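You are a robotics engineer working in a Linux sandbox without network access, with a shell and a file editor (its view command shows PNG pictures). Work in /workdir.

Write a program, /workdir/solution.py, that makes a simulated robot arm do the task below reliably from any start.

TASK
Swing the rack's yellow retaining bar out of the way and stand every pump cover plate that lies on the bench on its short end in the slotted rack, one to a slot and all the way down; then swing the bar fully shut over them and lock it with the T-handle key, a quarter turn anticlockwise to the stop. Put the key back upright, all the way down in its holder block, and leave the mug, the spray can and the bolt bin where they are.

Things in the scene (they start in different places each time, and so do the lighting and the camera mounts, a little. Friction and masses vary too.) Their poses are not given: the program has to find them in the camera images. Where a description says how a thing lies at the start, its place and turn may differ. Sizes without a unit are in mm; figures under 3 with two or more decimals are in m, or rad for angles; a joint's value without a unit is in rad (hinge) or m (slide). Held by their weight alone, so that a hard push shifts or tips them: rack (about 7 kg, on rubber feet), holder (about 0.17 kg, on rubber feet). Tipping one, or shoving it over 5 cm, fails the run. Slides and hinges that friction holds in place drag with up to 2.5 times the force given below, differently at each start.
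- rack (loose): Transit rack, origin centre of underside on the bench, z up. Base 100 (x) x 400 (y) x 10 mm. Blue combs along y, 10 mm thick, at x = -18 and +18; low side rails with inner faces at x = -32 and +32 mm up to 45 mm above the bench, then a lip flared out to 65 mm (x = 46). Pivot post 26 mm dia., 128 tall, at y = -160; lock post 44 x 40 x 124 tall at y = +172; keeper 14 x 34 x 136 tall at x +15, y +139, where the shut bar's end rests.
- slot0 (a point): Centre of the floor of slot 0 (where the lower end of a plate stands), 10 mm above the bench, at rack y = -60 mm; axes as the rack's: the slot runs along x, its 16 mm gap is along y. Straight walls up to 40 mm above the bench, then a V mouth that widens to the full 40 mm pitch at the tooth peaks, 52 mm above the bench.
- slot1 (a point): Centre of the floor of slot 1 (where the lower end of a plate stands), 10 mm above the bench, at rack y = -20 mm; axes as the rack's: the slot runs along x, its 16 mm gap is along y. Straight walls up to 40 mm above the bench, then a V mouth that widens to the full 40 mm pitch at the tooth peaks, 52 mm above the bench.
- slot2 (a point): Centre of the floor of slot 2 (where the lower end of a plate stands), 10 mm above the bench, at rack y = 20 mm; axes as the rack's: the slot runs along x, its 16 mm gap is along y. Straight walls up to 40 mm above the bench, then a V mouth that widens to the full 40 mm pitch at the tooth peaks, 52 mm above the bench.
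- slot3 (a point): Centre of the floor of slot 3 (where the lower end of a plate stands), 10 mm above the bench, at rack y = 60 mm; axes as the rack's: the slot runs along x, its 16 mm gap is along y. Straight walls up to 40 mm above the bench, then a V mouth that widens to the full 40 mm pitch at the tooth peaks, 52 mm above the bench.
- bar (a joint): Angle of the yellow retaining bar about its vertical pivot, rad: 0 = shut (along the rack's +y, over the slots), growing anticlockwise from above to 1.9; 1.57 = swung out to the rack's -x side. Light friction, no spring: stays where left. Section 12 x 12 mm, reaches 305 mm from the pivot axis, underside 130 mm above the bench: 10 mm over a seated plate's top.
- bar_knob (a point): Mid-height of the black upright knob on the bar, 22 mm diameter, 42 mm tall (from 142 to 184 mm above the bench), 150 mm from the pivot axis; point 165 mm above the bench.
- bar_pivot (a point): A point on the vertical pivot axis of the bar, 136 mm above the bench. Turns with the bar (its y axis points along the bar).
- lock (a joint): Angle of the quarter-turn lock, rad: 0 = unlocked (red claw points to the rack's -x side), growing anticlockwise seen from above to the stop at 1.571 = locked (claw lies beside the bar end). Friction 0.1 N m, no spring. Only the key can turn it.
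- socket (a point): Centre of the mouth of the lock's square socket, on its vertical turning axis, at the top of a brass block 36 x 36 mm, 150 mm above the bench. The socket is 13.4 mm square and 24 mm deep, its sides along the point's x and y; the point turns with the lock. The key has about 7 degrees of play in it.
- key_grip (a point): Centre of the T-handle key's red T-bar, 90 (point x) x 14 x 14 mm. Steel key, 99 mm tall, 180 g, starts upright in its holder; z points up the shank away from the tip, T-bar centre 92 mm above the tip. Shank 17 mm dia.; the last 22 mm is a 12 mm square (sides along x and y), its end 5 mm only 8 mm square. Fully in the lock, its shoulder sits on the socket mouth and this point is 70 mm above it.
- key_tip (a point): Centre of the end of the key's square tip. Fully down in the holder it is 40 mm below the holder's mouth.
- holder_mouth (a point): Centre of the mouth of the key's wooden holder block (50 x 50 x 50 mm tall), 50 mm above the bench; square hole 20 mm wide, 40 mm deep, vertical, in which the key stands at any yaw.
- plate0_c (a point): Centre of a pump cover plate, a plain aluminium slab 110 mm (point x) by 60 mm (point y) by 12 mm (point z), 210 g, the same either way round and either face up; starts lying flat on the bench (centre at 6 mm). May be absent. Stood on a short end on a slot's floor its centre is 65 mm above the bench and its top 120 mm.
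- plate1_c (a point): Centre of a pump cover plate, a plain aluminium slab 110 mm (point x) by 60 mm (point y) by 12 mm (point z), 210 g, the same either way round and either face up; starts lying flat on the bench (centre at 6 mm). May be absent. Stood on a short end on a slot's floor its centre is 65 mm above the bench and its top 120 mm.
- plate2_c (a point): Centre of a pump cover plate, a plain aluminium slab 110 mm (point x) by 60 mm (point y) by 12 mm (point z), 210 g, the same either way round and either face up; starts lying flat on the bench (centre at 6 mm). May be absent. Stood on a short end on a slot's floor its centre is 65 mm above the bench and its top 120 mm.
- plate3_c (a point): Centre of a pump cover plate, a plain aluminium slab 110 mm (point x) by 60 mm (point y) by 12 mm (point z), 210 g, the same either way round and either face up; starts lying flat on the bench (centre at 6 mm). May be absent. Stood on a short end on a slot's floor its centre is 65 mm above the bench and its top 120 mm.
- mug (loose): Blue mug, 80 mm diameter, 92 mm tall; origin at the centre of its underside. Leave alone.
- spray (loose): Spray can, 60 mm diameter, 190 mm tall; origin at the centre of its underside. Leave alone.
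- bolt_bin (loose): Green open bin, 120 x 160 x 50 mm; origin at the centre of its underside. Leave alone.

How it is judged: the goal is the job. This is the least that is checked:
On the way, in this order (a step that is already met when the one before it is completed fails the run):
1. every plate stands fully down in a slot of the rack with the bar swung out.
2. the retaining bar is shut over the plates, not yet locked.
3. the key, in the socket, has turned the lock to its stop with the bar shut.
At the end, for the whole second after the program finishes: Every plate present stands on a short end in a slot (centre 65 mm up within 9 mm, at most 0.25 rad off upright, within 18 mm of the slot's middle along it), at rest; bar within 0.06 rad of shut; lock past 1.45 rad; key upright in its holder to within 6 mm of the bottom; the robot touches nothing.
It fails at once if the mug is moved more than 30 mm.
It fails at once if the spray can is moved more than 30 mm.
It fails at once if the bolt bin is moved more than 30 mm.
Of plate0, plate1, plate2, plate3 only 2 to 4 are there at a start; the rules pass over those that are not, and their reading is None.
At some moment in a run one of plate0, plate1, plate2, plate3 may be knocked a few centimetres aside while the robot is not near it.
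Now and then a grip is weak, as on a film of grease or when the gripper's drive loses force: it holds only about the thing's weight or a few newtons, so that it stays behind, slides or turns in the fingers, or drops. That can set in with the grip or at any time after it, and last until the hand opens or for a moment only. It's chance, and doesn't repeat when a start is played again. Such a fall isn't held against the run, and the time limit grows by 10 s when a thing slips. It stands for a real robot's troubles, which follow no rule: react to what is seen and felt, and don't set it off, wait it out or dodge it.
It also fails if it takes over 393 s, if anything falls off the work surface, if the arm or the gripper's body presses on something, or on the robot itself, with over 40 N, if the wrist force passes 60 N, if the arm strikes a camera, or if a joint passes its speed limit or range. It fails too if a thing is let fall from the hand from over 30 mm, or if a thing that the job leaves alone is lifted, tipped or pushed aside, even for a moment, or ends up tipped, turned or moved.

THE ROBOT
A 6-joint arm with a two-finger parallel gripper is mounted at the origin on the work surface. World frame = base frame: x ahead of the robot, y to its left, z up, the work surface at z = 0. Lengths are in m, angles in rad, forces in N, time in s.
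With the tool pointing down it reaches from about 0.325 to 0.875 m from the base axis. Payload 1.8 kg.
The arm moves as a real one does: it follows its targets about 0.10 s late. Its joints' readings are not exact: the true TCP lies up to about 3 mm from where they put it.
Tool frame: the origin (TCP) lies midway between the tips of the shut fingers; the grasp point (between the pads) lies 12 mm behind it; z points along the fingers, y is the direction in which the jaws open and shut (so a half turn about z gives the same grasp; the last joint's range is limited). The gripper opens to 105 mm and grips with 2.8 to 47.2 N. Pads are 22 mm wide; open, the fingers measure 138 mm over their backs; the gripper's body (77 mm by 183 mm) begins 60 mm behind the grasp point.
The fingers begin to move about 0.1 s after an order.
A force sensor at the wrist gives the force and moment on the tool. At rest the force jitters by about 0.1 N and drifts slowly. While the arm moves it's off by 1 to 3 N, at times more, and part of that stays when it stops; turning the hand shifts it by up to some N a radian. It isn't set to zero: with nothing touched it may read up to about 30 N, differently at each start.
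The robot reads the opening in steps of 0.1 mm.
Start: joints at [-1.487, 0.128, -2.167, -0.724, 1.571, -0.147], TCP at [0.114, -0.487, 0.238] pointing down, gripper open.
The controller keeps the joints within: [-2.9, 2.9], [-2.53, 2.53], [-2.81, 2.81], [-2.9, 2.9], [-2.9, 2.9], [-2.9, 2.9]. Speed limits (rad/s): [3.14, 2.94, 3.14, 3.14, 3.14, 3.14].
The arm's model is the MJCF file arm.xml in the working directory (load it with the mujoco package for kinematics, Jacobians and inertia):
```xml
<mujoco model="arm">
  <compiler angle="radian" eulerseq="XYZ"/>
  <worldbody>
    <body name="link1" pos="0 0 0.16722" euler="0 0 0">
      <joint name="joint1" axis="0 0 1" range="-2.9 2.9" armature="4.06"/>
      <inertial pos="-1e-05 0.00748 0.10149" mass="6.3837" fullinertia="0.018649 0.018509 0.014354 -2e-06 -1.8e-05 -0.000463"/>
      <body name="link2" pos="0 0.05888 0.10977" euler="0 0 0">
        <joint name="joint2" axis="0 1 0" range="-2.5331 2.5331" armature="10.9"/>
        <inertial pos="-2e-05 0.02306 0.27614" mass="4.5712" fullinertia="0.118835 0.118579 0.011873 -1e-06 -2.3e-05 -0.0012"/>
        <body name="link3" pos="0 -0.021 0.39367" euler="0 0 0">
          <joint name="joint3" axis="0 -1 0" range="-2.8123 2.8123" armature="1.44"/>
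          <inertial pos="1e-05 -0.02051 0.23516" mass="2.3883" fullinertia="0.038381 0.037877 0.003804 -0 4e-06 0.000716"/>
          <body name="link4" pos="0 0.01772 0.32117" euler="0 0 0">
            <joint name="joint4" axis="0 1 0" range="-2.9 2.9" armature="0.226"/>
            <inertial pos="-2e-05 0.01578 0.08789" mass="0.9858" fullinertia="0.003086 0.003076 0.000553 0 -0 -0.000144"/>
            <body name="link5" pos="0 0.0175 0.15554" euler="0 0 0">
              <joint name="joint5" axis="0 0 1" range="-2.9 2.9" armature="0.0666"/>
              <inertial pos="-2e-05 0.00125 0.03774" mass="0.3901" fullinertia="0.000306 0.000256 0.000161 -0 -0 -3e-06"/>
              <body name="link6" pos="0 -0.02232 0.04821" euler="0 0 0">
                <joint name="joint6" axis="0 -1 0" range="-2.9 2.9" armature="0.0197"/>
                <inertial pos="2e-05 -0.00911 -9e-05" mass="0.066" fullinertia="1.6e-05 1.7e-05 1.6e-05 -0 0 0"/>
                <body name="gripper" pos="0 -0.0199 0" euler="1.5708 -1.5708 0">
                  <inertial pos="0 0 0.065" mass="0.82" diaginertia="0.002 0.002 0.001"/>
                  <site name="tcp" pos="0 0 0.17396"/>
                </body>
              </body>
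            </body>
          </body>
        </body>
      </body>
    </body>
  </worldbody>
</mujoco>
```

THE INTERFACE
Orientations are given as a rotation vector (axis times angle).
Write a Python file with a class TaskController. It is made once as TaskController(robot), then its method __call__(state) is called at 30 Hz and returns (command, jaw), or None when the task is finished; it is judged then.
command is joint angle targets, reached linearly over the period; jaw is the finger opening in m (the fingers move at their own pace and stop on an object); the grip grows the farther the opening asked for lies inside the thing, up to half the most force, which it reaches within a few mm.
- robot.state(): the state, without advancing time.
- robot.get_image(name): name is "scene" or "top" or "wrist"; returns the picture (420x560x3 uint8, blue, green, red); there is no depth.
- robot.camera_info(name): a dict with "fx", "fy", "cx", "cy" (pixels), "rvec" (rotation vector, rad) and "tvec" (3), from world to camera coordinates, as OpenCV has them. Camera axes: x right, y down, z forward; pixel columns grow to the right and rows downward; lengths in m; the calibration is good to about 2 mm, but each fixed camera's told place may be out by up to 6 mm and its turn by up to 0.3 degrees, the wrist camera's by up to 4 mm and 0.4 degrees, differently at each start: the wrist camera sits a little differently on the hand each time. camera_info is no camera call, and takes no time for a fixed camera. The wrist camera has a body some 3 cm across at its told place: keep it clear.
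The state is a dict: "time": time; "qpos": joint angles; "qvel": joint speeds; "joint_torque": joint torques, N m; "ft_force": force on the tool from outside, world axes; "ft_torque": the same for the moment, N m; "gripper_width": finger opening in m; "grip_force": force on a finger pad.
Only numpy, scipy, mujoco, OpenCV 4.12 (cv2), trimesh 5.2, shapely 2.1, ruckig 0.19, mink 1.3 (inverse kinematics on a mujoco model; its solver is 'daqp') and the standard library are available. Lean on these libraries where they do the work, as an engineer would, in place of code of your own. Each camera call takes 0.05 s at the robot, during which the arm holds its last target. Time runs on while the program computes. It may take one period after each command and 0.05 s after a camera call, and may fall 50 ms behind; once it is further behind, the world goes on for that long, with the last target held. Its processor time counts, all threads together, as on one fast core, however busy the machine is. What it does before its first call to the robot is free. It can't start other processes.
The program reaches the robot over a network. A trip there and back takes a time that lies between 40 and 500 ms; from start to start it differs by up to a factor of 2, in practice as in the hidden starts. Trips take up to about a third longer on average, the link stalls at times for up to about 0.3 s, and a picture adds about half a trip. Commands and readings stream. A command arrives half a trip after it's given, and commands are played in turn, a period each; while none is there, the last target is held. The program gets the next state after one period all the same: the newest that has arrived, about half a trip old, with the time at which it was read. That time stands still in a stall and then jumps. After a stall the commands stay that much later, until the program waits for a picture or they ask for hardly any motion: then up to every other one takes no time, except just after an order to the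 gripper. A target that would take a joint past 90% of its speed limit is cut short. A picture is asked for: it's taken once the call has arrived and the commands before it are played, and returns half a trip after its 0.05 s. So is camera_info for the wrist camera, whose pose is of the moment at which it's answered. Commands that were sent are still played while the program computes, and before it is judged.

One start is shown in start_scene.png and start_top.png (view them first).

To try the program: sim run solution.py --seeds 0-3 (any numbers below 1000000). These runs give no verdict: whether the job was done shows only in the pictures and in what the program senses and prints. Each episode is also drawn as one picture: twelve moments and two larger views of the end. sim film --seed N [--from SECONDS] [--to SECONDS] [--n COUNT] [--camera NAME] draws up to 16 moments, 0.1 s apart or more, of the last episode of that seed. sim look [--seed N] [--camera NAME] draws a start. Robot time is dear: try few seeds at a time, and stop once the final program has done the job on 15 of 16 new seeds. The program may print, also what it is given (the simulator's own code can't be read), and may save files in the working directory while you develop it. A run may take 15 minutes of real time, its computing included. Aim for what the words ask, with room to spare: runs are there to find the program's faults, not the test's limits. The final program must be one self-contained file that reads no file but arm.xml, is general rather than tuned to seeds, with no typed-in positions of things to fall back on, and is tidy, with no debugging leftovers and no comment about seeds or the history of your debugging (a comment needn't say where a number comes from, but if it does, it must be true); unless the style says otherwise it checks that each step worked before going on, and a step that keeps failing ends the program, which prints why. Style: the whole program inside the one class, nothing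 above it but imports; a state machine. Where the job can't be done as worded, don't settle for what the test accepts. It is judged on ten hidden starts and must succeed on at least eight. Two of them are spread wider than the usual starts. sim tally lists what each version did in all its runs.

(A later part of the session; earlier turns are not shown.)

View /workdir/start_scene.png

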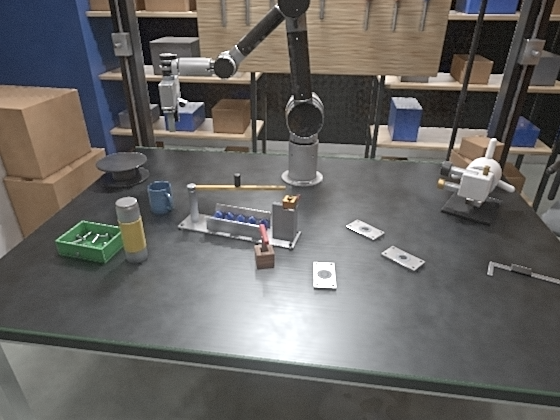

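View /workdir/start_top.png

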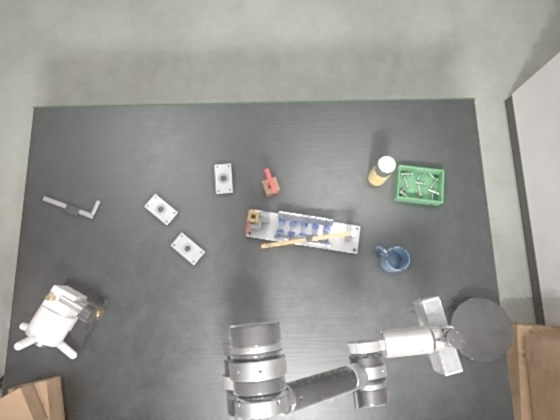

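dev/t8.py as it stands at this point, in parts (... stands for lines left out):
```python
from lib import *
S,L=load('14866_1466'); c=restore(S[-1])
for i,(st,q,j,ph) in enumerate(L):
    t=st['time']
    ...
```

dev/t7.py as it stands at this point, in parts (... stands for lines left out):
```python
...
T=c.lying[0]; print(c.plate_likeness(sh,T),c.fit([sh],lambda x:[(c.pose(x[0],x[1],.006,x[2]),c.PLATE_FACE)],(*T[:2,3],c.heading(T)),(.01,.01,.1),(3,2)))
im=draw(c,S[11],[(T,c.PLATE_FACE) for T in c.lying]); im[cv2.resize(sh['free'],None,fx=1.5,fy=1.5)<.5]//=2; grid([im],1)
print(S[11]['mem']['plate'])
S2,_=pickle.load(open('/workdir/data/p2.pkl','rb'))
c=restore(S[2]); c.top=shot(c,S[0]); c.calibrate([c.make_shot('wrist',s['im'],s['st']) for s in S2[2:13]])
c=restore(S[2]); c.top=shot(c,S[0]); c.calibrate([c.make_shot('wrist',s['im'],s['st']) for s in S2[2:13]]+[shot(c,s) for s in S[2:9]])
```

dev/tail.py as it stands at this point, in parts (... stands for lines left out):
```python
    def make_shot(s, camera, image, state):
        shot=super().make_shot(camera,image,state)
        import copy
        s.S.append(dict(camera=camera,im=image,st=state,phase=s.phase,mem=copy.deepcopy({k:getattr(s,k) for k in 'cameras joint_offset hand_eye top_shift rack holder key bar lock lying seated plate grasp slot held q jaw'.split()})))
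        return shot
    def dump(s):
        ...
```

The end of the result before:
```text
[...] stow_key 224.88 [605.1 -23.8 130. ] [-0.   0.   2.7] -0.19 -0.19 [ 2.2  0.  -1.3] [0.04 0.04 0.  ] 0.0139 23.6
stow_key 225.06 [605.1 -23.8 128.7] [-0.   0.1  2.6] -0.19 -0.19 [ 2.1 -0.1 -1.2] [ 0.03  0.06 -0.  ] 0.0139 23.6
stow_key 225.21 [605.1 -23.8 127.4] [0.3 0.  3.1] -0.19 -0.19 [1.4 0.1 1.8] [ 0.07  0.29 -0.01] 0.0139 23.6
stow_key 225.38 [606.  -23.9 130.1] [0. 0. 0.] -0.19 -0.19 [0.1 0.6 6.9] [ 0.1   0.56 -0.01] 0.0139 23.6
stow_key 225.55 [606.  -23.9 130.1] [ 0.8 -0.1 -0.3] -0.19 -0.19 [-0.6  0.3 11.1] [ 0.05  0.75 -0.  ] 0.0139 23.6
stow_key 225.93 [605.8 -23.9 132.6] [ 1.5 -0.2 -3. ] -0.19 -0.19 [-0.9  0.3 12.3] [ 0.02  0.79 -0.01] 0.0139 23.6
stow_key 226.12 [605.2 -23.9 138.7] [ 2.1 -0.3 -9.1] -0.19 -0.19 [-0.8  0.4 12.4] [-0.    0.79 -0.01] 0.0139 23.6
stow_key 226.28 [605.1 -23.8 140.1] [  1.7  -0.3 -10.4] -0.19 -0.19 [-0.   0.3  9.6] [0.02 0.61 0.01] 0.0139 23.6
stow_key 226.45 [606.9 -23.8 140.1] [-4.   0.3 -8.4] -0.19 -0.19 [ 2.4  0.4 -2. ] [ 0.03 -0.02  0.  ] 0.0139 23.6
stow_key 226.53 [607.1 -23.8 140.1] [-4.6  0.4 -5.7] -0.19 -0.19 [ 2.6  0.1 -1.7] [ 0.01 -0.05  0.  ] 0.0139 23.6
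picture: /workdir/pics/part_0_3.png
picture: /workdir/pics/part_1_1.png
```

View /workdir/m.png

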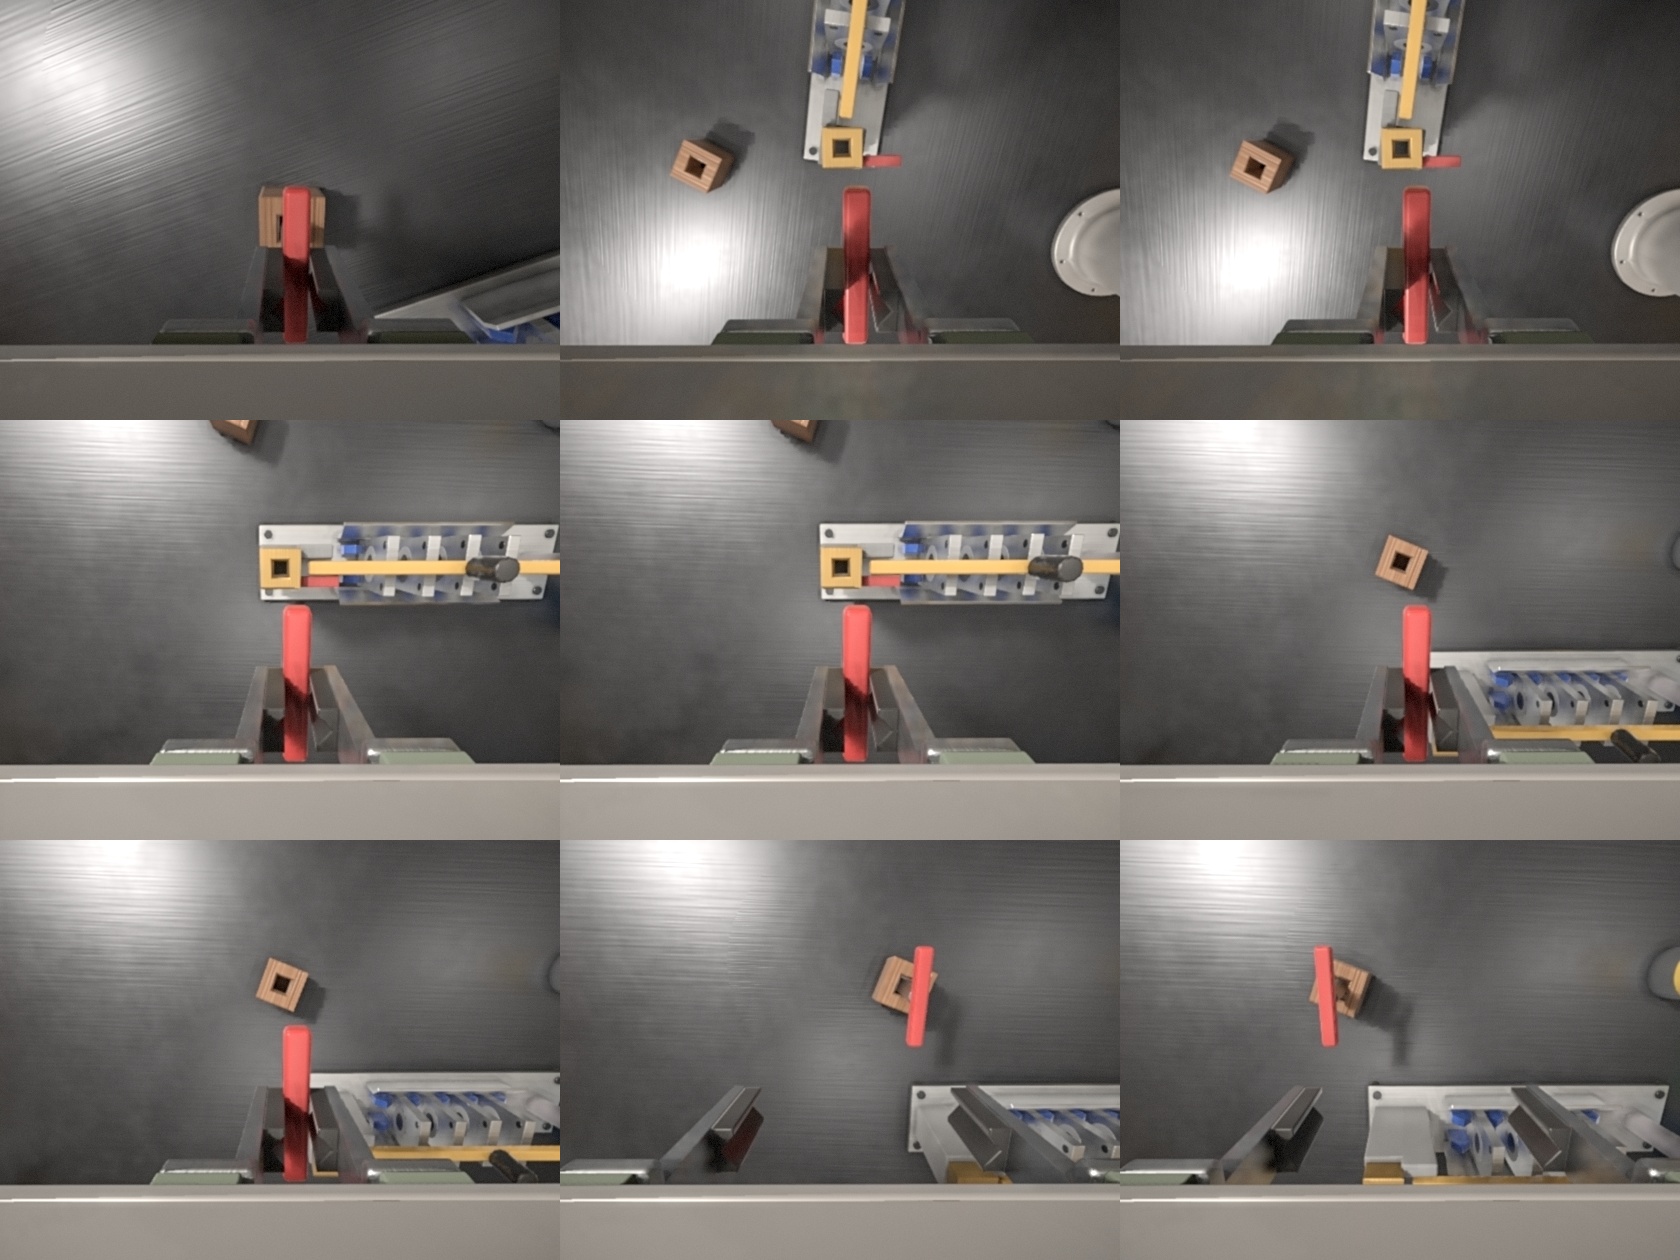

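View /workdir/pics/part_1_1.png

View /workdir/pics/film_8_3.png

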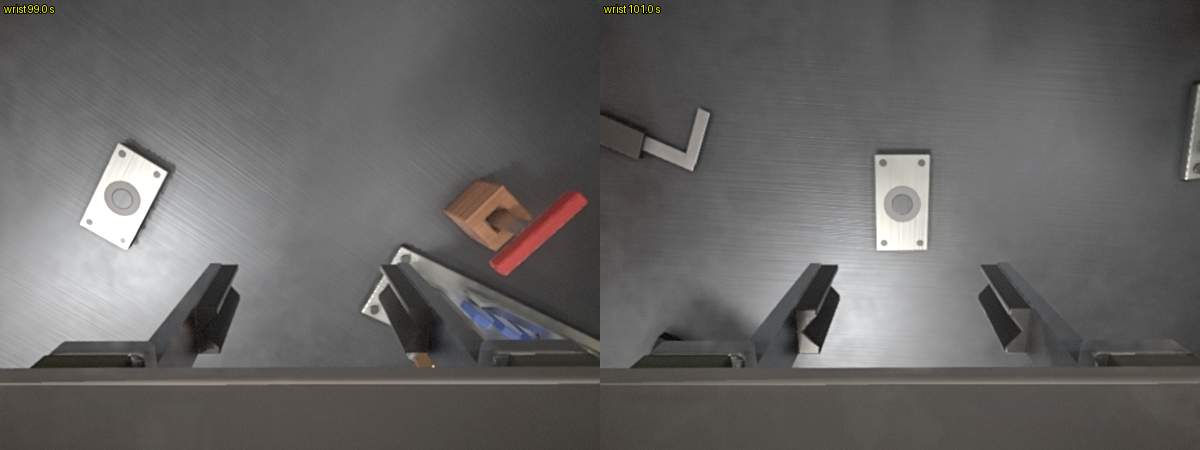

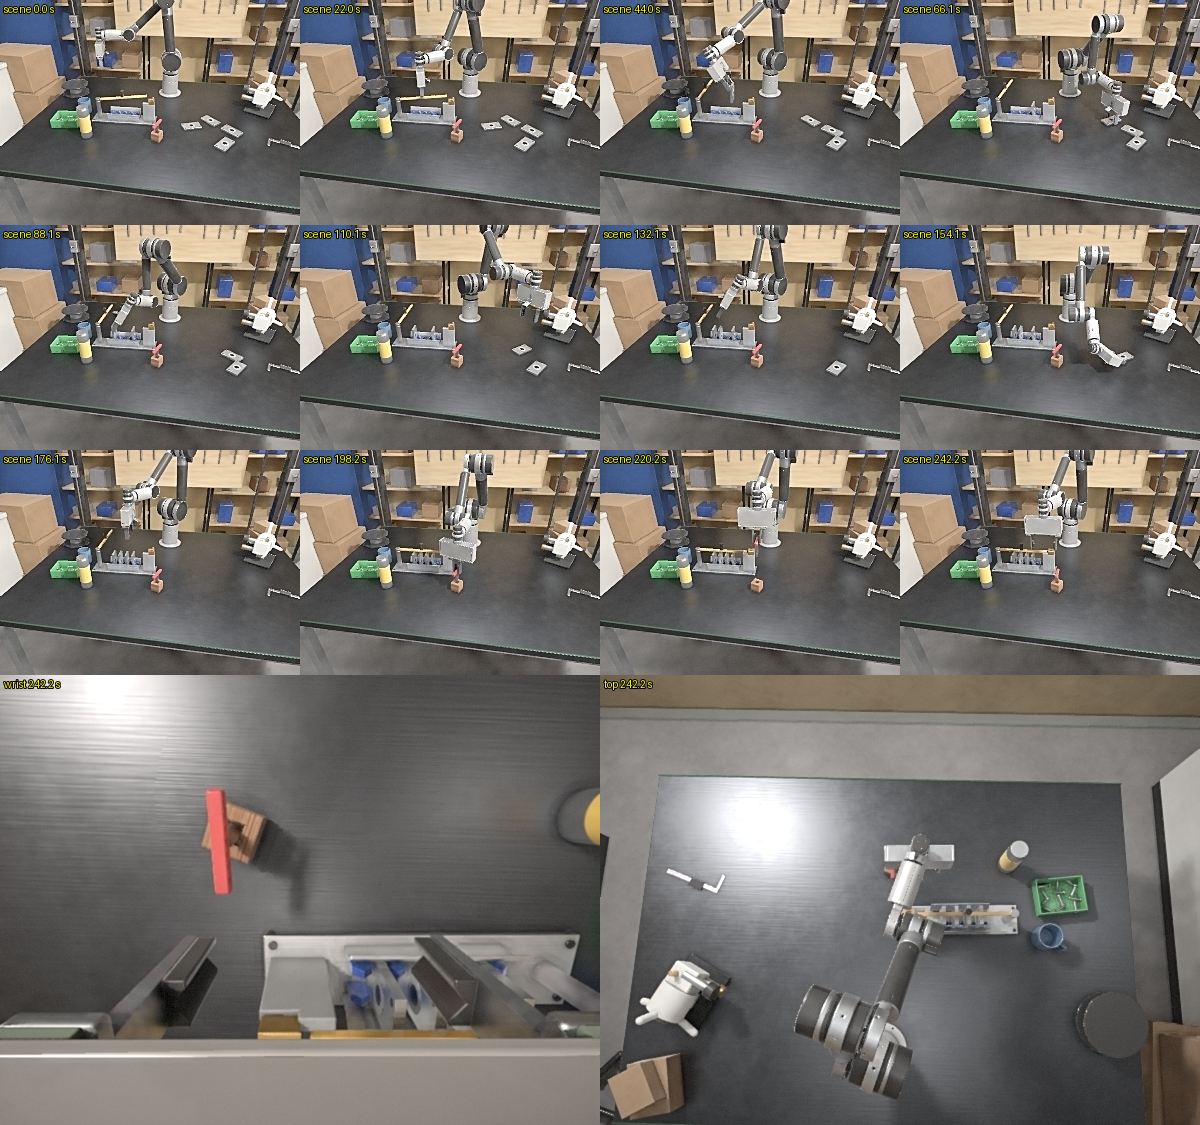

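```bash
cd /workdir; grep "slot [0-3] " o1.txt | awk '{print $(NF-5), $0}' | sed 's/.*slot . //' | awk '{print $1,$NF}' | sort -n | awk '$1>0.5&&$1<0.95' | tr '\n' ';'; python - <<'E'
s=open('solution.py').read()
def sub(a,b,new):
    global s
    i=s.index(a); j=s.index(b,i); s=s[:i]+new+s[j:]
def rep(a,b):
    global s
    assert a in s,a
    s=s.replace(a,b)
sub("    DT = 1 / 30","    # A rectangle sought",'''    DT = 1 / 30
    TRAVEL_Z = .215             # TCP height that clears the knob and the spray can
    STAND_TILT = 1.01           # what is gripped at this tilt stands upright with the hand 32 degrees off vertical
    STAND_OFFSET = .038         # from a plate's centre to that grip
    SLOT_Y = (-.060, -.020, .020, .060)
    KEY_LENGTH = .092           # from the centre of the T-bar to the tip
    KEY_IN_HOLDER, KEY_IN_SOCKET = .102, .220   # heights of that centre
    BAR_OPEN = 1.57
    LOCKED = 1.571

    # Something that lies flat and is gripped across its y axis: half sizes, finger opening, and the
    # (side, offset) of the grips to stand it up and to move it. A fallen key is gripped by the ends of
    # its T-bar, so its frame is that of a plate with the T-bar at the grip and the tip toward +x.
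    Flat = collections.namedtuple("Flat", "name half opening standing moving")
    PLATE = Flat("plate", (.055, .030, .006), .076, ((1, STAND_OFFSET), (-1, STAND_OFFSET)),
                 tuple((side, offset) for offset in (0, .02, -.02, .04, -.04) for side in (1, -1)))
    FALLEN_KEY = Flat("key", (.055, .045, .006), .105, ((1, STAND_OFFSET),), ((1, STAND_OFFSET), (-1, -STAND_OFFSET)))

''')
rep('''    HOLDER_FACE =''','''    SHANK_FACE = Face((.003, 0, .0025), (.029, .0085), "grey", 0)
    HOLDER_FACE =''')
sub("        self.lying = []   ","        self.tries = {}",'''        self.lying = []             # poses of the plates on the bench
        self.seated = set()         # slots with a plate in them
        self.total = 0
        self.kind = self.PLATE      # the flat thing in hand or about to be, its place and its grasp
        self.place = self.grasp = None
        self.held = None            # pose of the held thing in the tool frame, and its half sizes
        self.held_half = None
        self.key_seen = None        # where the wrist camera first saw the held key

''')
sub("    def state_open_bar","    # ------------------------------------------------------------------ collision model",'''    def state_open_bar(self):
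        yield from self.swing_bar(self.BAR_OPEN)
        if self.bar < self.BAR_OPEN - .12:
            return self.retry("the bar did not swing out", "open_bar")
        return "choose_plate"

    def state_shut_bar(self):
        yield from self.swing_bar(-.015)
        if self.bar > .012:
            return self.retry("the bar did not shut", "shut_bar")
        return "pick_key"

    def swing_bar(self, goal):
        """Leads the knob round between nearly shut fingers, then measures where the bar is."""
        def at(angle, z=.157):
            return self.pivot(angle) @ self.tool((0, .150, z - .136), -np.pi / 2)

        self.jaw = .05
        yield from self.travel(at(self.bar, self.TRAVEL_Z))
        self.measure_bar((yield from self.look()))
        start = self.bar
        yield from self.line(at(start, .20), .15)
        if (yield from self.line(at(start), .08, force=10, lead=.02)):
            width = yield from self.grip(.010)
            if width > .018:
                self.jaw = width + .002
                yield from self.settle(.3)
                slow = min(start, goal + .06) if goal < start else goal
                if (yield from self.follow(lambda u: at(start + u * (slow - start)), .10, force=15)) and goal < start:
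                    yield from self.follow(lambda u: at(slow + u * (goal - slow)), .03, force=6, lead=.003)
        yield from self.let_go(.05)
        if goal < start:
            yield from self.travel(self.aim(self.apply(self.rack, (0, .08, .14)), self.heading(self.rack) - 1.57, .24))
        self.measure_bar((yield from self.look()))

    # ------------------------------------------------------------------ states: the plates

    def state_choose_plate(self):
        """Accounts for every plate and chooses the next one; if need be, with the arm out of the picture."""
        self.update_plates((yield from self.look("top")))
        if not self.lying or len(self.lying) + len(self.seated) < self.total:
            yield from self.park()
            self.update_plates((yield from self.look("top")))
        if len(self.lying) + len(self.seated) < self.total:
            return self.retry("a plate is neither flat on the bench nor in a slot", "search_plate", 4)
        if not self.lying:
            return "shut_bar"
        return self.choose_grasp(sorted(self.lying, key=lambda T: self.distance(T, self.rack)))

    def state_search_plate(self):
        """Looks for a plate that has fallen into a slot or come to lie askew."""
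        yield from self.view_slots()
        if len(self.lying) + len(self.seated) >= self.total:
            return "choose_plate"
        yaw = self.heading(self.rack)
        middle, end = self.apply(self.rack, [(0, 0, .05), (0, .2, .05)])
        views = [(end, yaw, .38, 0), (middle, yaw, .34, 0), (middle, yaw - 1.57, .34, -.52),
                 (middle, yaw + 1.57, .34, -.52)]
        if self.place is not None:
            views.insert(0, (self.place[:3, 3], self.azimuth(self.place), .40, 0))
        self.jaw = .105
        for view in views:
            yield from self.travel(self.aim(*view))
            shot = yield from self.look()
            self.remember(self.find_plates(shot, view[0][:2], .35, .0025, .8))
            for plate in self.find_askew_plates(shot):
                yield from self.travel(self.aim(plate[:3, 3], view[1], .34, view[3]) @ self.pose(0, .06))
                plate, share = self.fit_askew_plate([shot, (yield from self.look())], plate)
                if share > .6 and not self.is_flat(plate):
                    self.lying = [T for T in self.lying if self.distance(T, plate) > .02]
                    return self.choose_grasp([plate])
                break
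            if len(self.lying) + len(self.seated) >= self.total:
                return self.choose_grasp(self.lying)
        return "choose_plate"

    def state_carry_plate(self):
        """Turns the plate upright over a free slot and checks how it now sits in the fingers."""
        plan = self.plan_slot()
        if plan is None:
            return self.retry("no slot can be reached with this grip", "lay_down")
        slot, target = plan
        yield from self.rise()
        yield from self.travel(self.raised(target, .125), 1.1)
        slip = yield from self.check_held()
        if slip is None:
            return "dropped"
        if slip > .008:
            return self.retry("the plate slipped on the way", "carry_plate", 6)
        return "insert_plate"

    def state_insert_plate(self):
        plan = self.plan_slot()
        if plan is None:
            return self.retry("no slot can be reached with this grip", "lay_down")
        slot, target = plan
        yield from self.travel(self.raised(target, .125))
        for height, speed, force, lead in ((.060, .10, 8, None), (.030, .04, 12, .010), (0, .03, 10, .004)):
            if not (yield from self.line(self.raised(target, height), speed, force=force, lead=lead)):
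                break
        if not self.is_empty() and self.tcp()[2, 3] > target[2, 3] + .022:
            yield from self.line(self.raised(target, .125), .06)
            if (yield from self.check_held()) is None:
                return "dropped"
            return self.retry("the plate jammed above the slot's floor", "insert_plate", 5)
        yield from self.let_go(.080)
        yield from self.view_slots(self.seated | {slot})
        if slot not in self.seated:
            return self.retry("the plate is not seen standing in its slot", "choose_plate")
        return "choose_plate"

    def view_slots(self, expected=frozenset()):
        """Sees which slots hold a plate that is all the way down; in doubt, from more than one place."""
        yaw = self.heading(self.rack)
        yaw += np.copysign(np.pi / 2, self.wrap(self.heading(self.fk(self.q)) - yaw))
        expected, seen = expected | self.seated, set()
        for x, y in ((0, 0), (.04, .04), (-.04, -.04)):
            yield from self.travel(self.aim(self.apply(self.rack, (x, y, .12)), yaw, .26))
            shot = yield from self.look()
            seen |= {slot for slot in range(len(self.SLOT_Y)) if self.is_seated(shot, slot)}
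            if seen >= expected:
                break
        self.seated = seen

    # ------------------------------------------------------------------ states: a plate or the key, lying flat

    def state_pick_up(self):
        """Takes a close look at the chosen thing and grips it."""
        self.jaw = self.kind.opening
        yield from self.travel(self.approach(self.place, self.grasp)[0])
        self.lying = [T for T in self.lying if T is not self.place]
        if self.kind is self.PLATE and self.is_flat(self.place):
            found = self.find_plates((yield from self.look()), self.place[:2, 3], .16, .002, .6)
            plate = min(found, key=lambda T: self.distance(T, self.place), default=None)
            if plate is None:
                yield from self.rise()
                return self.retry("no plate lies flat where one was seen", "search_plate")
            self.remember([T for T in found if T is not plate])
            plate = plate @ self.pose(yaw=0 if plate[:2, 0] @ self.place[:2, 0] > 0 else np.pi)
            if self.distance(plate, self.place) > .02 or not self.can_grasp(plate, self.grasp, -.002):
                self.remember([plate])
                yield from self.rise()
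                return self.retry("the plate is not quite where it was seen", self.choose_grasp(self.lying), 6)
            self.place = plate

        _, above, target = self.approach(self.place, self.grasp)
        if (yield from self.line(above, .22, force=12)):
            if not (yield from self.line(target, .04, force=8, lead=.005)):
                yield from self.line(self.raised(self.tcp(), .0015), .03)
            if self.distance(self.tcp(), target, 3) < .005:
                width = 2 * self.kind.half[1]
                if abs((yield from self.grip(width - .005)) - width) < .002 and self.is_firm():
                    self.held, self.held_half = np.linalg.inv(self.tcp()) @ self.place, self.kind.half
                    return "lift"
        yield from self.let_go(self.kind.opening)
        return self.retry(f"no firm grip on the {self.kind.name}", self.start_over(), 6)

    def state_lift(self):
        """Lifts the thing clear of the bench and makes sure that it came along unturned."""
        yield from self.line(self.raised(self.fk(self.q), .024), .10)
        slip = yield from self.check_held()
        if slip is None:
            return "dropped"
        if not self.is_flat(self.place):
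            return "move"
        if slip > .008 or not self.is_firm():
            return self.retry(f"the grip on the {self.kind.name} is weak", "lay_down", 6)
        if self.grasp not in self.standing_grasps():
            return "move"
        return "carry_plate" if self.kind is self.PLATE else "stand_key"

    def state_move(self):
        """Takes the thing to where it can be gripped for standing up."""
        self.place, path = self.plan_new_place()
        for T in path:
            yield from self.line(T, .22)
        if (yield from self.check_held()) is None:
            return "dropped"
        return self.retry(f"the {self.kind.name} has to be laid down and gripped anew", "lay_down", 9)

    def state_lay_down(self):
        """Puts the held thing flat on its place; if it hangs, lands its low end and lets it pivot."""
        target = self.approach(self.place, self.grasp)[2]
        if self.distance(self.fk(self.q), target) > .03 or self.fk(self.q)[2, 3] > .15:
            yield from self.rise()
            yield from self.travel(self.raised(target, self.TRAVEL_Z), 1.1)
            if (yield from self.check_held()) is None:
                return "dropped"
        turned = np.linalg.inv(self.place) @ target @ self.held
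        sag = np.arctan2(-turned[2, 0], turned[0, 0])
        hinge = self.place @ self.pose(np.copysign(.055, sag), 0, -.006)
        pad = self.apply(np.linalg.inv(hinge) @ self.place @ np.linalg.inv(self.held), self.PAD)

        def at(u):
            T = target.copy()
            T[:3, 3] = self.apply(hinge @ self.pose(pitch=(1 - u) * sag), pad) - target[:3, :3] @ self.PAD
            T[2, 3] = max(T[2, 3], target[2, 3]) + .001
            return T

        if (yield from self.line(self.raised(at(0), .010), .12, force=8)):
            yield from self.line(at(0), .04, force=8, lead=.005)
        if abs(sag) > .06 and not self.is_empty():
            yield from self.follow(at, .05, force=20, lead=.008)
        if self.kind is self.PLATE:
            self.lying.append(self.place)
        yield from self.let_go(self.kind.opening)
        return self.start_over()

    def state_dropped(self):
        yield from self.let_go(.105)
        return self.retry(f"the {self.kind.name} left the fingers", self.start_over(), 6)

    def start_over(self):
        return "choose_plate" if self.kind is self.PLATE else "find_key"

    def check_held(self):
        """Measures a plate in the fingers. Returns how far its ends have moved, or None if the hand is empty."""
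        shot = yield from self.look()
        if self.is_empty():
            return None
        before = self.held
        if self.kind is self.PLATE:
            self.held = self.find_held_plate(shot)
        ends = [(-.055, 0, 0), (.055, 0, 0)]
        return np.linalg.norm(self.apply(before, ends) - self.apply(self.held, ends), axis=1).max()

    # ------------------------------------------------------------------ states: the key

    def state_pick_key(self):
        """Measures the standing key and draws it out of its hole by the middle of its T-bar."""
        self.kind = self.FALLEN_KEY
        if not (yield from self.view_key()):
            return self.retry("the key is not standing where it was", "find_key")
        key, self.key = self.key, None
        world = self.world(.04, [], -.003)
        grips = [self.tool(key[:3, 3], self.heading(key), tilt) @ self.pose(z=.005) for tilt in (0, .25, -.25, .45, -.45)]
        target = next((T for T in grips if self.is_clear(world, [T, self.raised(T, .05)])), None)
        if target is None:
            raise RuntimeError("there is no room to grip the key")
        self.jaw = .04
        yield from self.line(self.raised(target, .03), .2)
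        if (yield from self.line(target, .06, force=8, lead=.015)):
            if .012 < (yield from self.grip(.008)) < .018 and self.is_firm():
                self.held, self.held_half = np.linalg.inv(self.tcp()) @ key, (.012, .012, self.KEY_LENGTH)
                self.held[1, 3], self.key_seen = 0, None
                self.track_key((yield from self.look()))
                yield from self.draw_key(.022 if key[2, 3] > .16 else .008)
                if self.is_empty():
                    return "dropped"
                return "stow_key" if self.is_locked() else "insert_key"
        self.key = key
        yield from self.let_go(.04)
        return self.retry("no firm grip on the key", "pick_key", 4)

    def state_insert_key(self):
        yaw = self.nearest_yaw(self.socket(), self.heading(self.socket()) + .8, np.pi / 2) - .8
        yield from self.rise(.265)
        shot = yield from self.view_with_key(self.socket()[:3, 3], yaw)
        if self.is_empty():
            return "dropped"
        self.measure_lock(shot)
        if self.is_locked():
            return "stow_key"
        yaw += self.wrap(self.heading(self.socket()) - yaw, np.pi / 2)
        if (yield from self.seat_key(self.pose(*self.socket()[:2, 3], self.KEY_IN_SOCKET, yaw), .022, .0016)):
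            return "turn_key"
        return "dropped" if self.is_empty() else self.retry("the key did not enter the socket", "stow_key")

    def state_turn_key(self):
        """Turns until the stop is felt, backs off into the play, draws the key and looks at the lock."""
        start, socket, free = self.fk(self.q), self.socket(), self.state["ft_torque"][2]
        turn = self.LOCKED - self.lock

        def at(angle):
            return socket @ self.pose(yaw=angle) @ np.linalg.inv(socket) @ start

        def stopped():
            return free - self.state["ft_torque"][2] > .38

        if (yield from self.follow(lambda u: at(u * (turn + .05)), .10, force=25, until=stopped)):
            yield from self.follow(lambda u: at(turn + .05 + u * .3), .02, force=25, until=stopped)
        end = self.wrap(self.heading(self.fk(self.q)) - self.heading(start))
        self.say(f"turned {end - turn:.3f} torque {self.state['ft_torque'][2] - free:.2f}")
        yield from self.follow(lambda u: at(end - u * .15), .06)
        yield from self.draw_key(.022)
        shot = yield from self.view_with_key(socket[:3, 3], self.heading(self.fk(self.q)))
        if self.is_empty():
            return "dropped"
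        self.measure_lock(shot)
        return "stow_key" if self.is_locked() else self.retry("the lock is short of its stop", "insert_key")

    def state_stow_key(self):
        yaw = self.nearest_yaw(self.holder, self.heading(self.fk(self.q)), np.pi)
        shot = yield from self.view_with_key(self.apply(self.holder, (0, 0, .05)), yaw)
        if self.is_empty():
            return "dropped"
        self.measure_holder([shot])
        return (yield from self.put_key_in_holder(yaw))

    def state_stand_key(self):
        """Turns the key that had fallen upright and stands it in its holder."""
        self.held = self.held @ self.pose(-self.STAND_OFFSET, 0, .0025, np.pi / 2, 0, -np.pi / 2)
        self.held_half = (.045, .012, self.KEY_LENGTH)
        yield from self.rise()
        return (yield from self.put_key_in_holder(self.heading(self.fk(self.q) @ self.held)))

    def state_check_key(self):
        """The job is done when the lock is at its stop and the key stands all the way down in its holder."""
        if not self.is_locked():
            return "pick_key"
        if not (yield from self.view_key()):
            return self.retry("the key is not standing where it was", "find_key")
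        if self.key[2, 3] > self.KEY_IN_HOLDER + .004:
            return self.retry("the key is not all the way down", "pick_key")
        if self.distance(self.key, self.holder) > .006 and "the key leans" not in self.tries and self.state["time"] < 330:
            return self.retry("the key leans", "pick_key")
        return "done"

    def state_find_key(self):
        """Finds a key that got away: in the socket, in its holder or lying on the bench."""
        yield from self.park()
        top = yield from self.look("top")
        for hole, z in ((self.socket(), self.KEY_IN_SOCKET), (self.holder, self.KEY_IN_HOLDER)):
            for _, x, y, yaw in self.find_rectangles(top, self.HANDLE_FACE, z + .007, hole[:2, 3], .12, .0035, .6):
                self.key = self.pose(x, y, z, yaw)
                if self.distance(self.key, hole) < .018 and (yield from self.view_key()):
                    return "pick_key"
        for _, x, y, yaw in self.find_rectangles(top, self.HANDLE_FACE, .015, (.5, 0), .6, .0035, .5)[:1]:
            self.key = self.pose(x, y, .0085, yaw)
            shots = yield from self.view_key()
            if shots:
                sides = self.pose(*self.key[:2, 3], self.key[2, 3] - .0025, self.heading(self.key) + np.array([1.571, -1.571]))
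                sides = sides @ self.pose(self.STAND_OFFSET)
                score = sum(self.contrast(shot, sides, self.SHANK_FACE, .003) for shot in shots)
                self.say(f"shank {score.round(2)}")
                self.key = None
                yield from self.travel(self.aim(self.apply(self.holder, (0, 0, .05)), self.azimuth(self.holder), .32))
                self.measure_holder([(yield from self.look())])
                return self.choose_grasp([sides[score.argmax()]])
        self.key = None
        return self.retry("the key is nowhere within reach", "find_key", 1)

    def view_key(self):
        """Measures the T-bar from two places near self.key. Returns the pictures, or None if it is not there."""
        yaw = self.nearest_yaw(self.key, self.heading(self.key), np.pi)
        point, shots = self.key[:3, 3], []
        self.jaw = .105
        for side in (-.07, .07):
            yield from self.travel(self.aim(point, yaw, max(.27, .372 - point[2])) @ self.pose(0, side))
            shots.append((yield from self.look()))
        return shots if self.measure_key(shots, yaw) else None

    def view_with_key(self, point, yaw):
        """A picture of a point with the key in the hand, which also shows whether the key has shifted."""
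        yield from self.travel(self.aim(point, yaw, .42 - point[2]))
        shot = yield from self.look()
        if not self.is_empty():
            self.track_key(shot)
        return shot

    def draw_key(self, snug):
        """Lifts the key; slowly while it is snug in its hole, since a joint that sticks would tilt it."""
        start = self.fk(self.q)
        yield from self.line(self.raised(start, snug), .03, lead=.003)
        yield from self.line(self.raised(start, .048), .06, force=20)

    def seat_key(self, key, depth, step):
        """Lowers the key to a pose in a hole of some depth, feeling round for the hole if it lands on the rim."""
        target = key @ np.linalg.inv(self.held)
        yield from self.travel(self.raised(target, depth + .03))
        for dx, dy in ((0, 0), (1, 0), (-1, 0), (0, 1), (0, -1), (2, 0), (-2, 0), (1, 1), (-1, -1), (1, -1), (-1, 1)):
            T = key @ self.pose(dx * step, dy * step) @ np.linalg.inv(self.held)
            if (yield from self.line(self.raised(T, depth + .004), .04, force=8)):
                yield from self.line(T, .03, force=8, lead=.0035)
            self.say(f"key depth short {self.tcp()[2, 3] - T[2, 3]:.4f} {self.state['ft_force'].round(1)} {(self.tcp()[:3,3]-T[:3,3]).round(4)}")
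            if self.is_empty():
                return False
            if self.tcp()[2, 3] < T[2, 3] + .011:
                return True
            yield from self.line(self.raised(T, depth + .004), .03, lead=.003)
            yield from self.settle()
        yield from self.line(self.raised(target, depth + .03), .10)
        return False

    def put_key_in_holder(self, yaw):
        world = self.world(self.jaw + .026, [], -.002)
        keys = [self.pose(*self.holder[:2, 3], self.KEY_IN_HOLDER, yaw + turn) for turn in np.arange(-3, 3.1, .5)]
        keys.sort(key=lambda T: abs(self.wrap(self.heading(T) - yaw)))
        key = next((T for T in keys if self.is_clear(
            world, [self.raised(T @ np.linalg.inv(self.held), up) for up in (0, .04, .08, .12)])), None)
        if key is None:
            raise RuntimeError("there is no room to put the key back")
        for _ in range(2):
            if (yield from self.seat_key(key, .040, .0025)):
                self.key = key
                yield from self.let_go(min(self.jaw + .032, .105))
                return "check_key"
            if self.is_empty():
                return "dropped"
        raise RuntimeError("the key does not enter its holder")

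    def is_locked(self):
        return self.lock > self.LOCKED - .06

    # ------------------------------------------------------------------ grasp planning

    def standing_grasps(self):
        """Grasps as (side, offset, tilt): the hand leans back by tilt, offset short of the centre along side * x."""
        return [grip + (self.STAND_TILT,) for grip in self.kind.standing]

    def choose_grasp(self, places):
        """Chooses one of the things and a grasp: one that can stand it up if there is any, else one to move it."""
        moving = [grip + (tilt,) for tilt in (0, .35, -.35, .7, -.6) for grip in self.kind.moving]
        for margin, grasps in ((0, self.standing_grasps()), (0, moving), (-.002, moving + self.standing_grasps())):
            for grasp, place in itertools.product(grasps, places):
                if self.can_grasp(place, grasp, margin):
                    self.place, self.grasp = place, grasp
                    return "pick_up"
        raise RuntimeError(f"there is no room to grip the {self.kind.name}")

    def approach(self, place, grasp):
        """The viewing pose, the pose just above the thing and the gripping pose of a grasp."""
        side, offset, tilt = grasp
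        frame = place @ self.pose(yaw=0 if side > 0 else np.pi)
        x, z = .012 * np.sin(tilt) - offset, .011 * abs(np.sin(tilt)) - .004
        target, above = (frame @ self.tool((x, 0, z + up), 0, tilt) for up in (0, .018))
        view = self.raised(target, max(.19 - place[2, 3], .12))
        view[:2, 3] -= .11 * tilt * frame[:2, 0]
        return view, above, target

    def can_grasp(self, place, grasp, margin=0.):
        view, above, target = self.approach(place, grasp)
        world = self.world(self.kind.opening, [T for T in self.lying if self.distance(T, place, 3) > .01], margin)
        path = [target, above] + [self.between(above, view, u) for u in np.linspace(.1, 1, 8)]
        path += [self.raised(target, up) for up in (.05, .1, .15, .21)]
        return self.is_clear(world, path, shun_clutter=margin >= 0 and grasp in self.standing_grasps())

    def plan_new_place(self):
        """The nearest place that allows a standing grasp, and the TCP poses that lead to just above it."""
        here = self.fk(self.q)
        places = []
        for radius, turn, twist, side in itertools.product((.42, .48, .54, .60), np.arange(-1.2, 1.21, .1),
                                                           (0, -.4, .4), (-1, 1)):
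            azimuth = self.azimuth(self.place) + turn
            place = self.pose(radius * np.cos(azimuth), radius * np.sin(azimuth), .006, azimuth + side * np.pi / 2 + twist)
            angle = abs(self.wrap(self.heading(place) - self.heading(self.place)))
            if all(self.distance(place, T) > .13 for T in self.lying):
                places.append((self.distance(place, self.place) + .04 * angle + .1 * abs(twist), place))
        carrying = self.world(self.jaw + .005, self.lying, .004, loaded=True)
        leaving = self.world(self.jaw + .005, self.lying, -.002)
        for _, place in sorted(places, key=lambda p: p[0]):
            target = self.approach(place, self.grasp)[2]
            end = self.raised(target, .024)
            if not (self.is_clear(carrying, [target, end], shun_clutter=True) and self.can_grasp(place, self.grasp)
                    and any(self.can_grasp(place, grasp, .003) for grasp in self.standing_grasps())):
                continue
            for up in (0, .10, .19, .25) if self.is_flat(self.place) else (.19, .25):
                path = [here, self.raised(here, up), self.raised(end, up), end]
                if all(self.is_clear(world, [self.between(a, b, u) for u in np.linspace(.1, 1, 10)])
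                       for a, b, world in zip(path, path[1:], (leaving, carrying, carrying))):
                    return place, path[1:]
        raise RuntimeError(f"there is no free place to lay the {self.kind.name}")

    def plan_slot(self):
        """A free slot and the TCP pose that seats the held plate in it; None if none can be reached."""
        options = []
        for slot, lean in itertools.product(set(range(len(self.SLOT_Y))) - self.seated, (1, -1)):
            seat = self.rack @ self.pose(0, self.SLOT_Y[slot], .066, lean * np.pi / 2, np.pi / 2)
            target = seat @ self.pose(yaw=0 if self.grasp[0] > 0 else np.pi) @ np.linalg.inv(self.held)
            q = self.reach(target)
            if q is not None:
                options.append((abs(q - self.q).max() + 5 * lean * self.SLOT_Y[slot], slot, target))
        for margin, shun_clutter in ((0, True), (0, False), (-.004, False)):
            world = self.world(.080, self.lying, margin)
            for _, slot, target in sorted(options, key=lambda o: o[0]):
                if self.is_clear(world, [self.raised(target, up) for up in (0, .02, .05, .125)], shun_clutter):
                    return slot, target
        return None

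''')
rep("    BAR_OPEN = 1.57\n","    PAD = (-.008, 0, -.008)     # in the tool frame: the point about which a held plate pivots\n    BAR_OPEN = 1.57\n")
sub("    @staticmethod\n    def plate_box","    @staticmethod\n    def finger_boxes","")
rep("margin=0., payload=None):","margin=0., loaded=False):")
rep("""        if payload is not None:
            add_box(hand, flange @ payload[0], payload[1], 5, 0)""","""        if loaded:
            add_box(hand, flange @ self.held, self.held_half, 5, 0)""")
rep("things += [(*self.plate_box(T), .003) for T in plates]","things += [(T, self.PLATE.half, .003) for T in plates]")
rep("[self.plate_box(T) for T in self.lying]","[(T, self.PLATE.half) for T in self.lying]")
sub("        payload = None\n        if self.held","        for margin, up in","")
rep("self.world(self.jaw, self.lying, margin, payload)","self.world(self.jaw, self.lying, margin, loaded=self.held is not None)")
rep("itertools.product((.012, 0), (0, .04, .08, .14))","itertools.product((.012, 0, -.004), (0, .04, .08, .14))")
sub("    def follow(self","    def line(self",'''    def follow(self, path, speed, force=None, lead=None, until=None):
        """Moves the TCP along path(0..1). With force, it is a guarded move, which returns False when it is
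        stopped by that much force, by losing what the hand holds, or by the condition until().

        The command never runs much more than lead ahead of the reported position, which bounds the
        force of a contact however late the news of it comes.
        """
        marks = [path(u) for u in np.linspace(0, 1, 9)]
        length = sum(max(self.distance(a, b, 3), .15 * np.linalg.norm(self.rotation(a, b)))
                     for a, b in zip(marks, marks[1:]))
        if lead:
            speed = min(speed, lead / (np.median(self.trips) + .2))
        zero = self.state["ft_force"]

        def blocked():
            return force and (np.linalg.norm(self.state["ft_force"] - zero) > force
                              or (self.held is not None and self.is_empty()) or (until and until()))

        for s, in self.profile([0], [length], speed, .7) if length > 1e-5 else []:
            T = path(s / length)
            for _ in range(90):
                if not lead or blocked() or self.distance(T, self.tcp(), 3) < lead + .001:
                    break
                yield
            if blocked():
                back = np.array(self.state["qpos"])
                for self.q in np.linspace(self.q, back, 2 + int(abs(back - self.q).max() / .02))[1:]:
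                    yield
                yield from self.settle()
                return False
            q = self.ik(T, self.q)
            if q is None or abs(q - self.q).max() > .1:
                raise RuntimeError("a path leaves the arm's range")
            self.q = q
            yield
        if force:
            yield from self.settle()
        return not blocked()

''')
sub("    def rise(self","    def grip(self",'''    def rise(self, height=TRAVEL_Z):
        here = self.fk(self.q)
        if here[2, 3] < height:
            yield from self.line(self.raised(here, height - here[2, 3]), .25)

    def park(self):
        """Takes the arm out of the top camera's way."""
        self.jaw = .105
        yield from self.travel(self.raised(self.fk(self.home), .06))

''')
rep('''    def let_go(self''','''    def is_empty(self):
        return self.state["gripper_width"] < self.jaw + .002

    def is_firm(self):
        return self.state["grip_force"] > 15

    def let_go(self''')
sub("    def measure_key(","    def find_plates(",'''    def measure_key(self, shots, yaw):
        """Fits the T-bar near its last known place, with its x axis near yaw. True if it is there."""
        finds = self.find_rectangles(shots[0], self.HANDLE_FACE, self.key[2, 3], self.key[:2, 3], .09, .0015, .4)
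        if not finds:
            return False
        start = (*finds[0][1:3], self.key[2, 3], yaw + self.wrap(finds[0][3] - yaw, np.pi), 0)
        x, share = self.fit(shots, lambda x: [(self.pose(*x), self.HANDLE_FACE)], start, (.01, .01, .01, .1, .05), (14, 6, 2))
        self.say(f"key {x.round(4)} {share.round(2)} off {((x[:2] - self.holder[:2, 3]) * 1e3).round(2)}")
        if share[0] < .6 or abs(x[2] - start[2]) > .03:
            return False
        # Within what the pictures can tell apart, the key is upright and rests on the floor of its hole.
        rest = min((self.KEY_IN_HOLDER, self.KEY_IN_SOCKET, .0085), key=lambda z: abs(z - x[2]))
        self.key = self.pose(x[0], x[1], rest if abs(x[2] - rest) < .004 else x[2], x[3], x[4] if abs(x[4]) > .03 else 0)
        return True

    def track_key(self, shot):
        """Corrects the held key's pose by how far its T-bar has moved since the first picture."""
        tcp, seen = self.fk(shot["q"]), self.held if self.key_seen is None else self.key_seen
        x, share = self.fit([shot], lambda x: [(tcp @ seen @ self.pose(x[0], 0, x[1], 0, x[2]), self.HANDLE_FACE)],
                            (0, 0, 0), (.002, .002, .03), (10, 5, 2))
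        self.say(f"held key {x.round(4)} {share.round(2)}")
        shift = self.pose(x[0], 0, x[1], 0, x[2])
        if self.key_seen is None:
            self.key_seen = seen @ shift
        elif share[0] > .7 and self.distance(shift @ self.pose(z=-self.KEY_LENGTH), self.pose(z=-self.KEY_LENGTH), 3) > .003:
            self.held, self.key_seen = self.held @ shift, seen @ shift

''')
rep("abs(inside / np.median(inside + 1) - 1) < .15","abs(inside / np.median(inside + 1) - 1) < .3")
sub("        found = self.find_plates(top,","        self.say(f\"plates",'''        found = self.find_plates(top, (.5, 0), .7, .0035, .85)
        self.remember(found)
        self.total = max(self.total, 2, min(len(self.SLOT_Y), len(found) + len(self.seated)))
''')
rep("pad = self.fk(shot[\"q\"]), self.pose(-.008, 0, -.008)","pad = self.fk(shot[\"q\"]), self.pose(*self.PAD)")
rep("score.max() > .5 and share[0] > .7 and","score.max() > .7 and share[0] > .75 and")
rep('''    def find_held_plate(''','''    def is_flat(self, T):
        return T[2, 3] < .010 and T[2, 2] > .997

    def find_askew_plates(self, shot):
        """Poses of plates that lie neither flat nor in a slot, from the four-sided patches in a picture."""
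        grey = cv2.GaussianBlur(shot["grey"], (0, 0), .8).astype(np.uint8)
        masks = [(grey > level).astype(np.uint8) for level in range(70, 250, 12)]
        masks += [255 - cv2.dilate(cv2.Canny(grey, low, 2 * low), np.ones((2, 2))) for low in (15, 30, 50)]
        corners = np.array([(-1, -1, 0), (-1, 1, 0), (1, 1, 0), (1, -1, 0)]) * self.PLATE.half
        camera, guesses = np.linalg.inv(self.view(shot)), []
        for contour in (c for mask in masks for c in cv2.findContours(mask, cv2.RETR_LIST, cv2.CHAIN_APPROX_SIMPLE)[0]):
            area, hull = cv2.contourArea(contour), cv2.convexHull(contour)
            if not 1200 < area < 20000 or len(hull) < 4:
                continue
            quad = cv2.approxPolyN(hull.astype(np.float32), 4).reshape(4, 2).astype(float)
            if area < .75 * cv2.contourArea(quad.astype(np.float32)):
                continue
            for first in (0, 1):
                _, turns, shifts, errors = cv2.solvePnPGeneric(corners, np.roll(quad, first, 0), shot["K"], None,
                                                               flags=cv2.SOLVEPNP_IPPE)
                for turn, shift, error in zip(turns, shifts, errors):
                    T = np.eye(4)
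                    T[:3, :3], T[:3, 3] = cv2.Rodrigues(turn)[0], shift.ravel()
                    T = camera @ T @ self.pose(roll=0 if T[:3, 2] @ T[:3, 3] < 0 else np.pi) @ self.pose(z=-.006)
                    if error[0] < 2.5 and -.02 < T[2, 3] < .16:
                        guesses.append((self.contrast(shot, T[None], self.HELD_FACE, .003)[0], T))
        plates, tried = [], []
        for _, T in sorted(guesses, key=lambda g: -g[0]):
            if sum(self.distance(T, other) < .03 for other in tried) < 4:
                tried.append(T)
                plates.append(self.fit_askew_plate([shot], T))
        best = []
        for T, share in sorted(plates, key=lambda p: -p[1]):
            if share > .7 and all(self.distance(T, other) > .03 for other in best):
                best.append(T)
        slots = [self.rack @ self.pose(0, self.SLOT_Y[slot], .065) for slot in self.seated]
        return [T for T in best if (T[2, 3] > .011 or T[2, 2] < .995)
                and all(self.distance(T, slot, 3) > .02 for slot in slots)]

    def fit_askew_plate(self, shots, T):
        x, share = self.fit(shots, lambda x: [(T @ self.pose(*x), self.HELD_FACE)], np.zeros(6), [.01] * 3 + [.2] * 3)
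        return T @ self.pose(*x), share[0]

    def find_held_plate(''')
rep("self.pose(*keys[0][1:3], .102,","self.pose(*keys[0][1:3], self.KEY_IN_HOLDER,")
rep("(self.pose(x[0], x[1], .102, x[2]), self.HANDLE_FACE)","(self.pose(x[0], x[1], self.KEY_IN_HOLDER, x[2]), self.HANDLE_FACE)")
rep("self.pose(x[0], x[1], .102, x[2]), self.pose(*x[:2])","self.pose(x[0], x[1], self.KEY_IN_HOLDER, x[2]), self.pose(*x[:2])")
open('solution.py','w').write(s)
E
sed -i "s/seated plate grasp slot held q jaw/seated place grasp held held_half key_seen total q jaw/" dev/tail.py
cat > dev/t9.py <<'E'
from lib import *
S,L=load('14866_1466')
c=None
for s in S:
    if s['mem']['held'] is not None and s['mem']['key'] is None or s['phase']=='pick_key' and s['mem']['held'] is not None:
        ks=c.key_seen if c else None; c=restore(s); c.key_seen=ks; c.track_key(shot(c,s)); c.key_seen=ks if ks is not None else c.key_seen
# top false positives
S2,_=pickle.load(open('/workdir/data/p2.pkl','rb'))
for i in list(range(1,13))+list(range(15,51)):
    c=TaskController(None); c.cameras={'top':S2[0]['ci']}; top=c.make_shot('top',cv2.imread(f'/workdir/pics/look_{i}.png'),S2[0]['st']); c.rack=c.find_rack(top)
    print(len(c.find_plates(top,(.5,0),.7,.0035,.85)),len(c.find_plates(top,(.5,0),.7,.0035,.65)),end=' | ')
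print()
for s in S:
    if s['camera']=='wrist' and s['phase'] in('calibrate','insert_plate'):
        c=restore(s); c.hand_eye=S[-1]['mem']['hand_eye']; c.joint_offset=S[-1]['mem']['joint_offset'];t=time.time(); print(s['phase'],[(T[:3,3].round(3),T[2,2].round(3)) for T in c.find_askew_plates(shot(c,s))],round(time.time()-t,2))
E
python dev/t9.py
```

```text
0.51 [0.52];0.53 [0.52];0.54 [0.45];0.54 [0.45];0.88 [0.88];0.88 [0.8];0.89 [0.95];0.90 [0.98];[198.6 s] held key [ 0.001  0.    -0.002] [1.]
[202.9 s] held key [0.001 0.001 0.003] [1.]
[203.6 s] held key [0.001 0.001 0.003] [1.]
[218.3 s] held key [-0.001  0.001  0.011] [1.]
[219.0 s] held key [-0.001  0.001  0.012] [1.]
[220.6 s] held key [-0.001  0.     0.009] [1.]
[221.3 s] held key [-0.001  0.     0.009] [0.96]
4 4 | 3 3 | 4 4 | 4 4 | 3 3 | 2 2 | 3 3 | 3 4 | 3 4 | 2 2 | 4 4 | 4 5 | 2 3 | 2 3 | 4 4 | 2 3 | 4 4 | 4 5 | 3 3 | 3 3 | 2 4 | 2 2 | 3 3 | 4 4 | 3 3 | 4 4 | 2 2 | 4 4 | 4 4 | 2 2 | 2 4 | 4 5 | 2 2 | 3 3 | 2 2 | 2 2 | 2 2 | 2 2 | 2 2 | 3 4 | 2 2 | 2 2 | 4 4 | 3 3 | 4 4 | 2 2 | 4 4 | 4 4 | 
calibrate [] 0.05
calibrate [(array([0.45 , 0.097, 0.09 ]), np.float64(0.637)), (array([0.456, 0.162, 0.006]), np.float64(0.992)), (array([ 0.336, -0.181,  0.04 ]), np.float64(0.62)), (array([ 0.424, -0.072,  0.005]), np.float64(0.603))] 0.34
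calibrate [] 0.06
calibrate [] 0.03
calibrate [] 0.2
calibrate [(array([ 0.641, -0.026, -0.027]), np.float64(0.614))] 0.06
calibrate [] 0.03
insert_plate [] 0.02
insert_plate [(array([ 0.678, -0.433,  0.015]), np.float64(0.604)), (array([ 0.613, -0.382,  0.11 ]), np.float64(0.247))] 0.22
insert_plate [(array([ 0.684, -0.439,  0.005]), np.float64(0.623)), (array([ 0.598, -0.366,  0.14 ]), np.float64(0.177))] 0.18
insert_plate [(array([ 0.687, -0.44 ,  0.003]), np.float64(0.601)), (array([ 0.616, -0.384,  0.107]), np.float64(0.232))] 0.17
```

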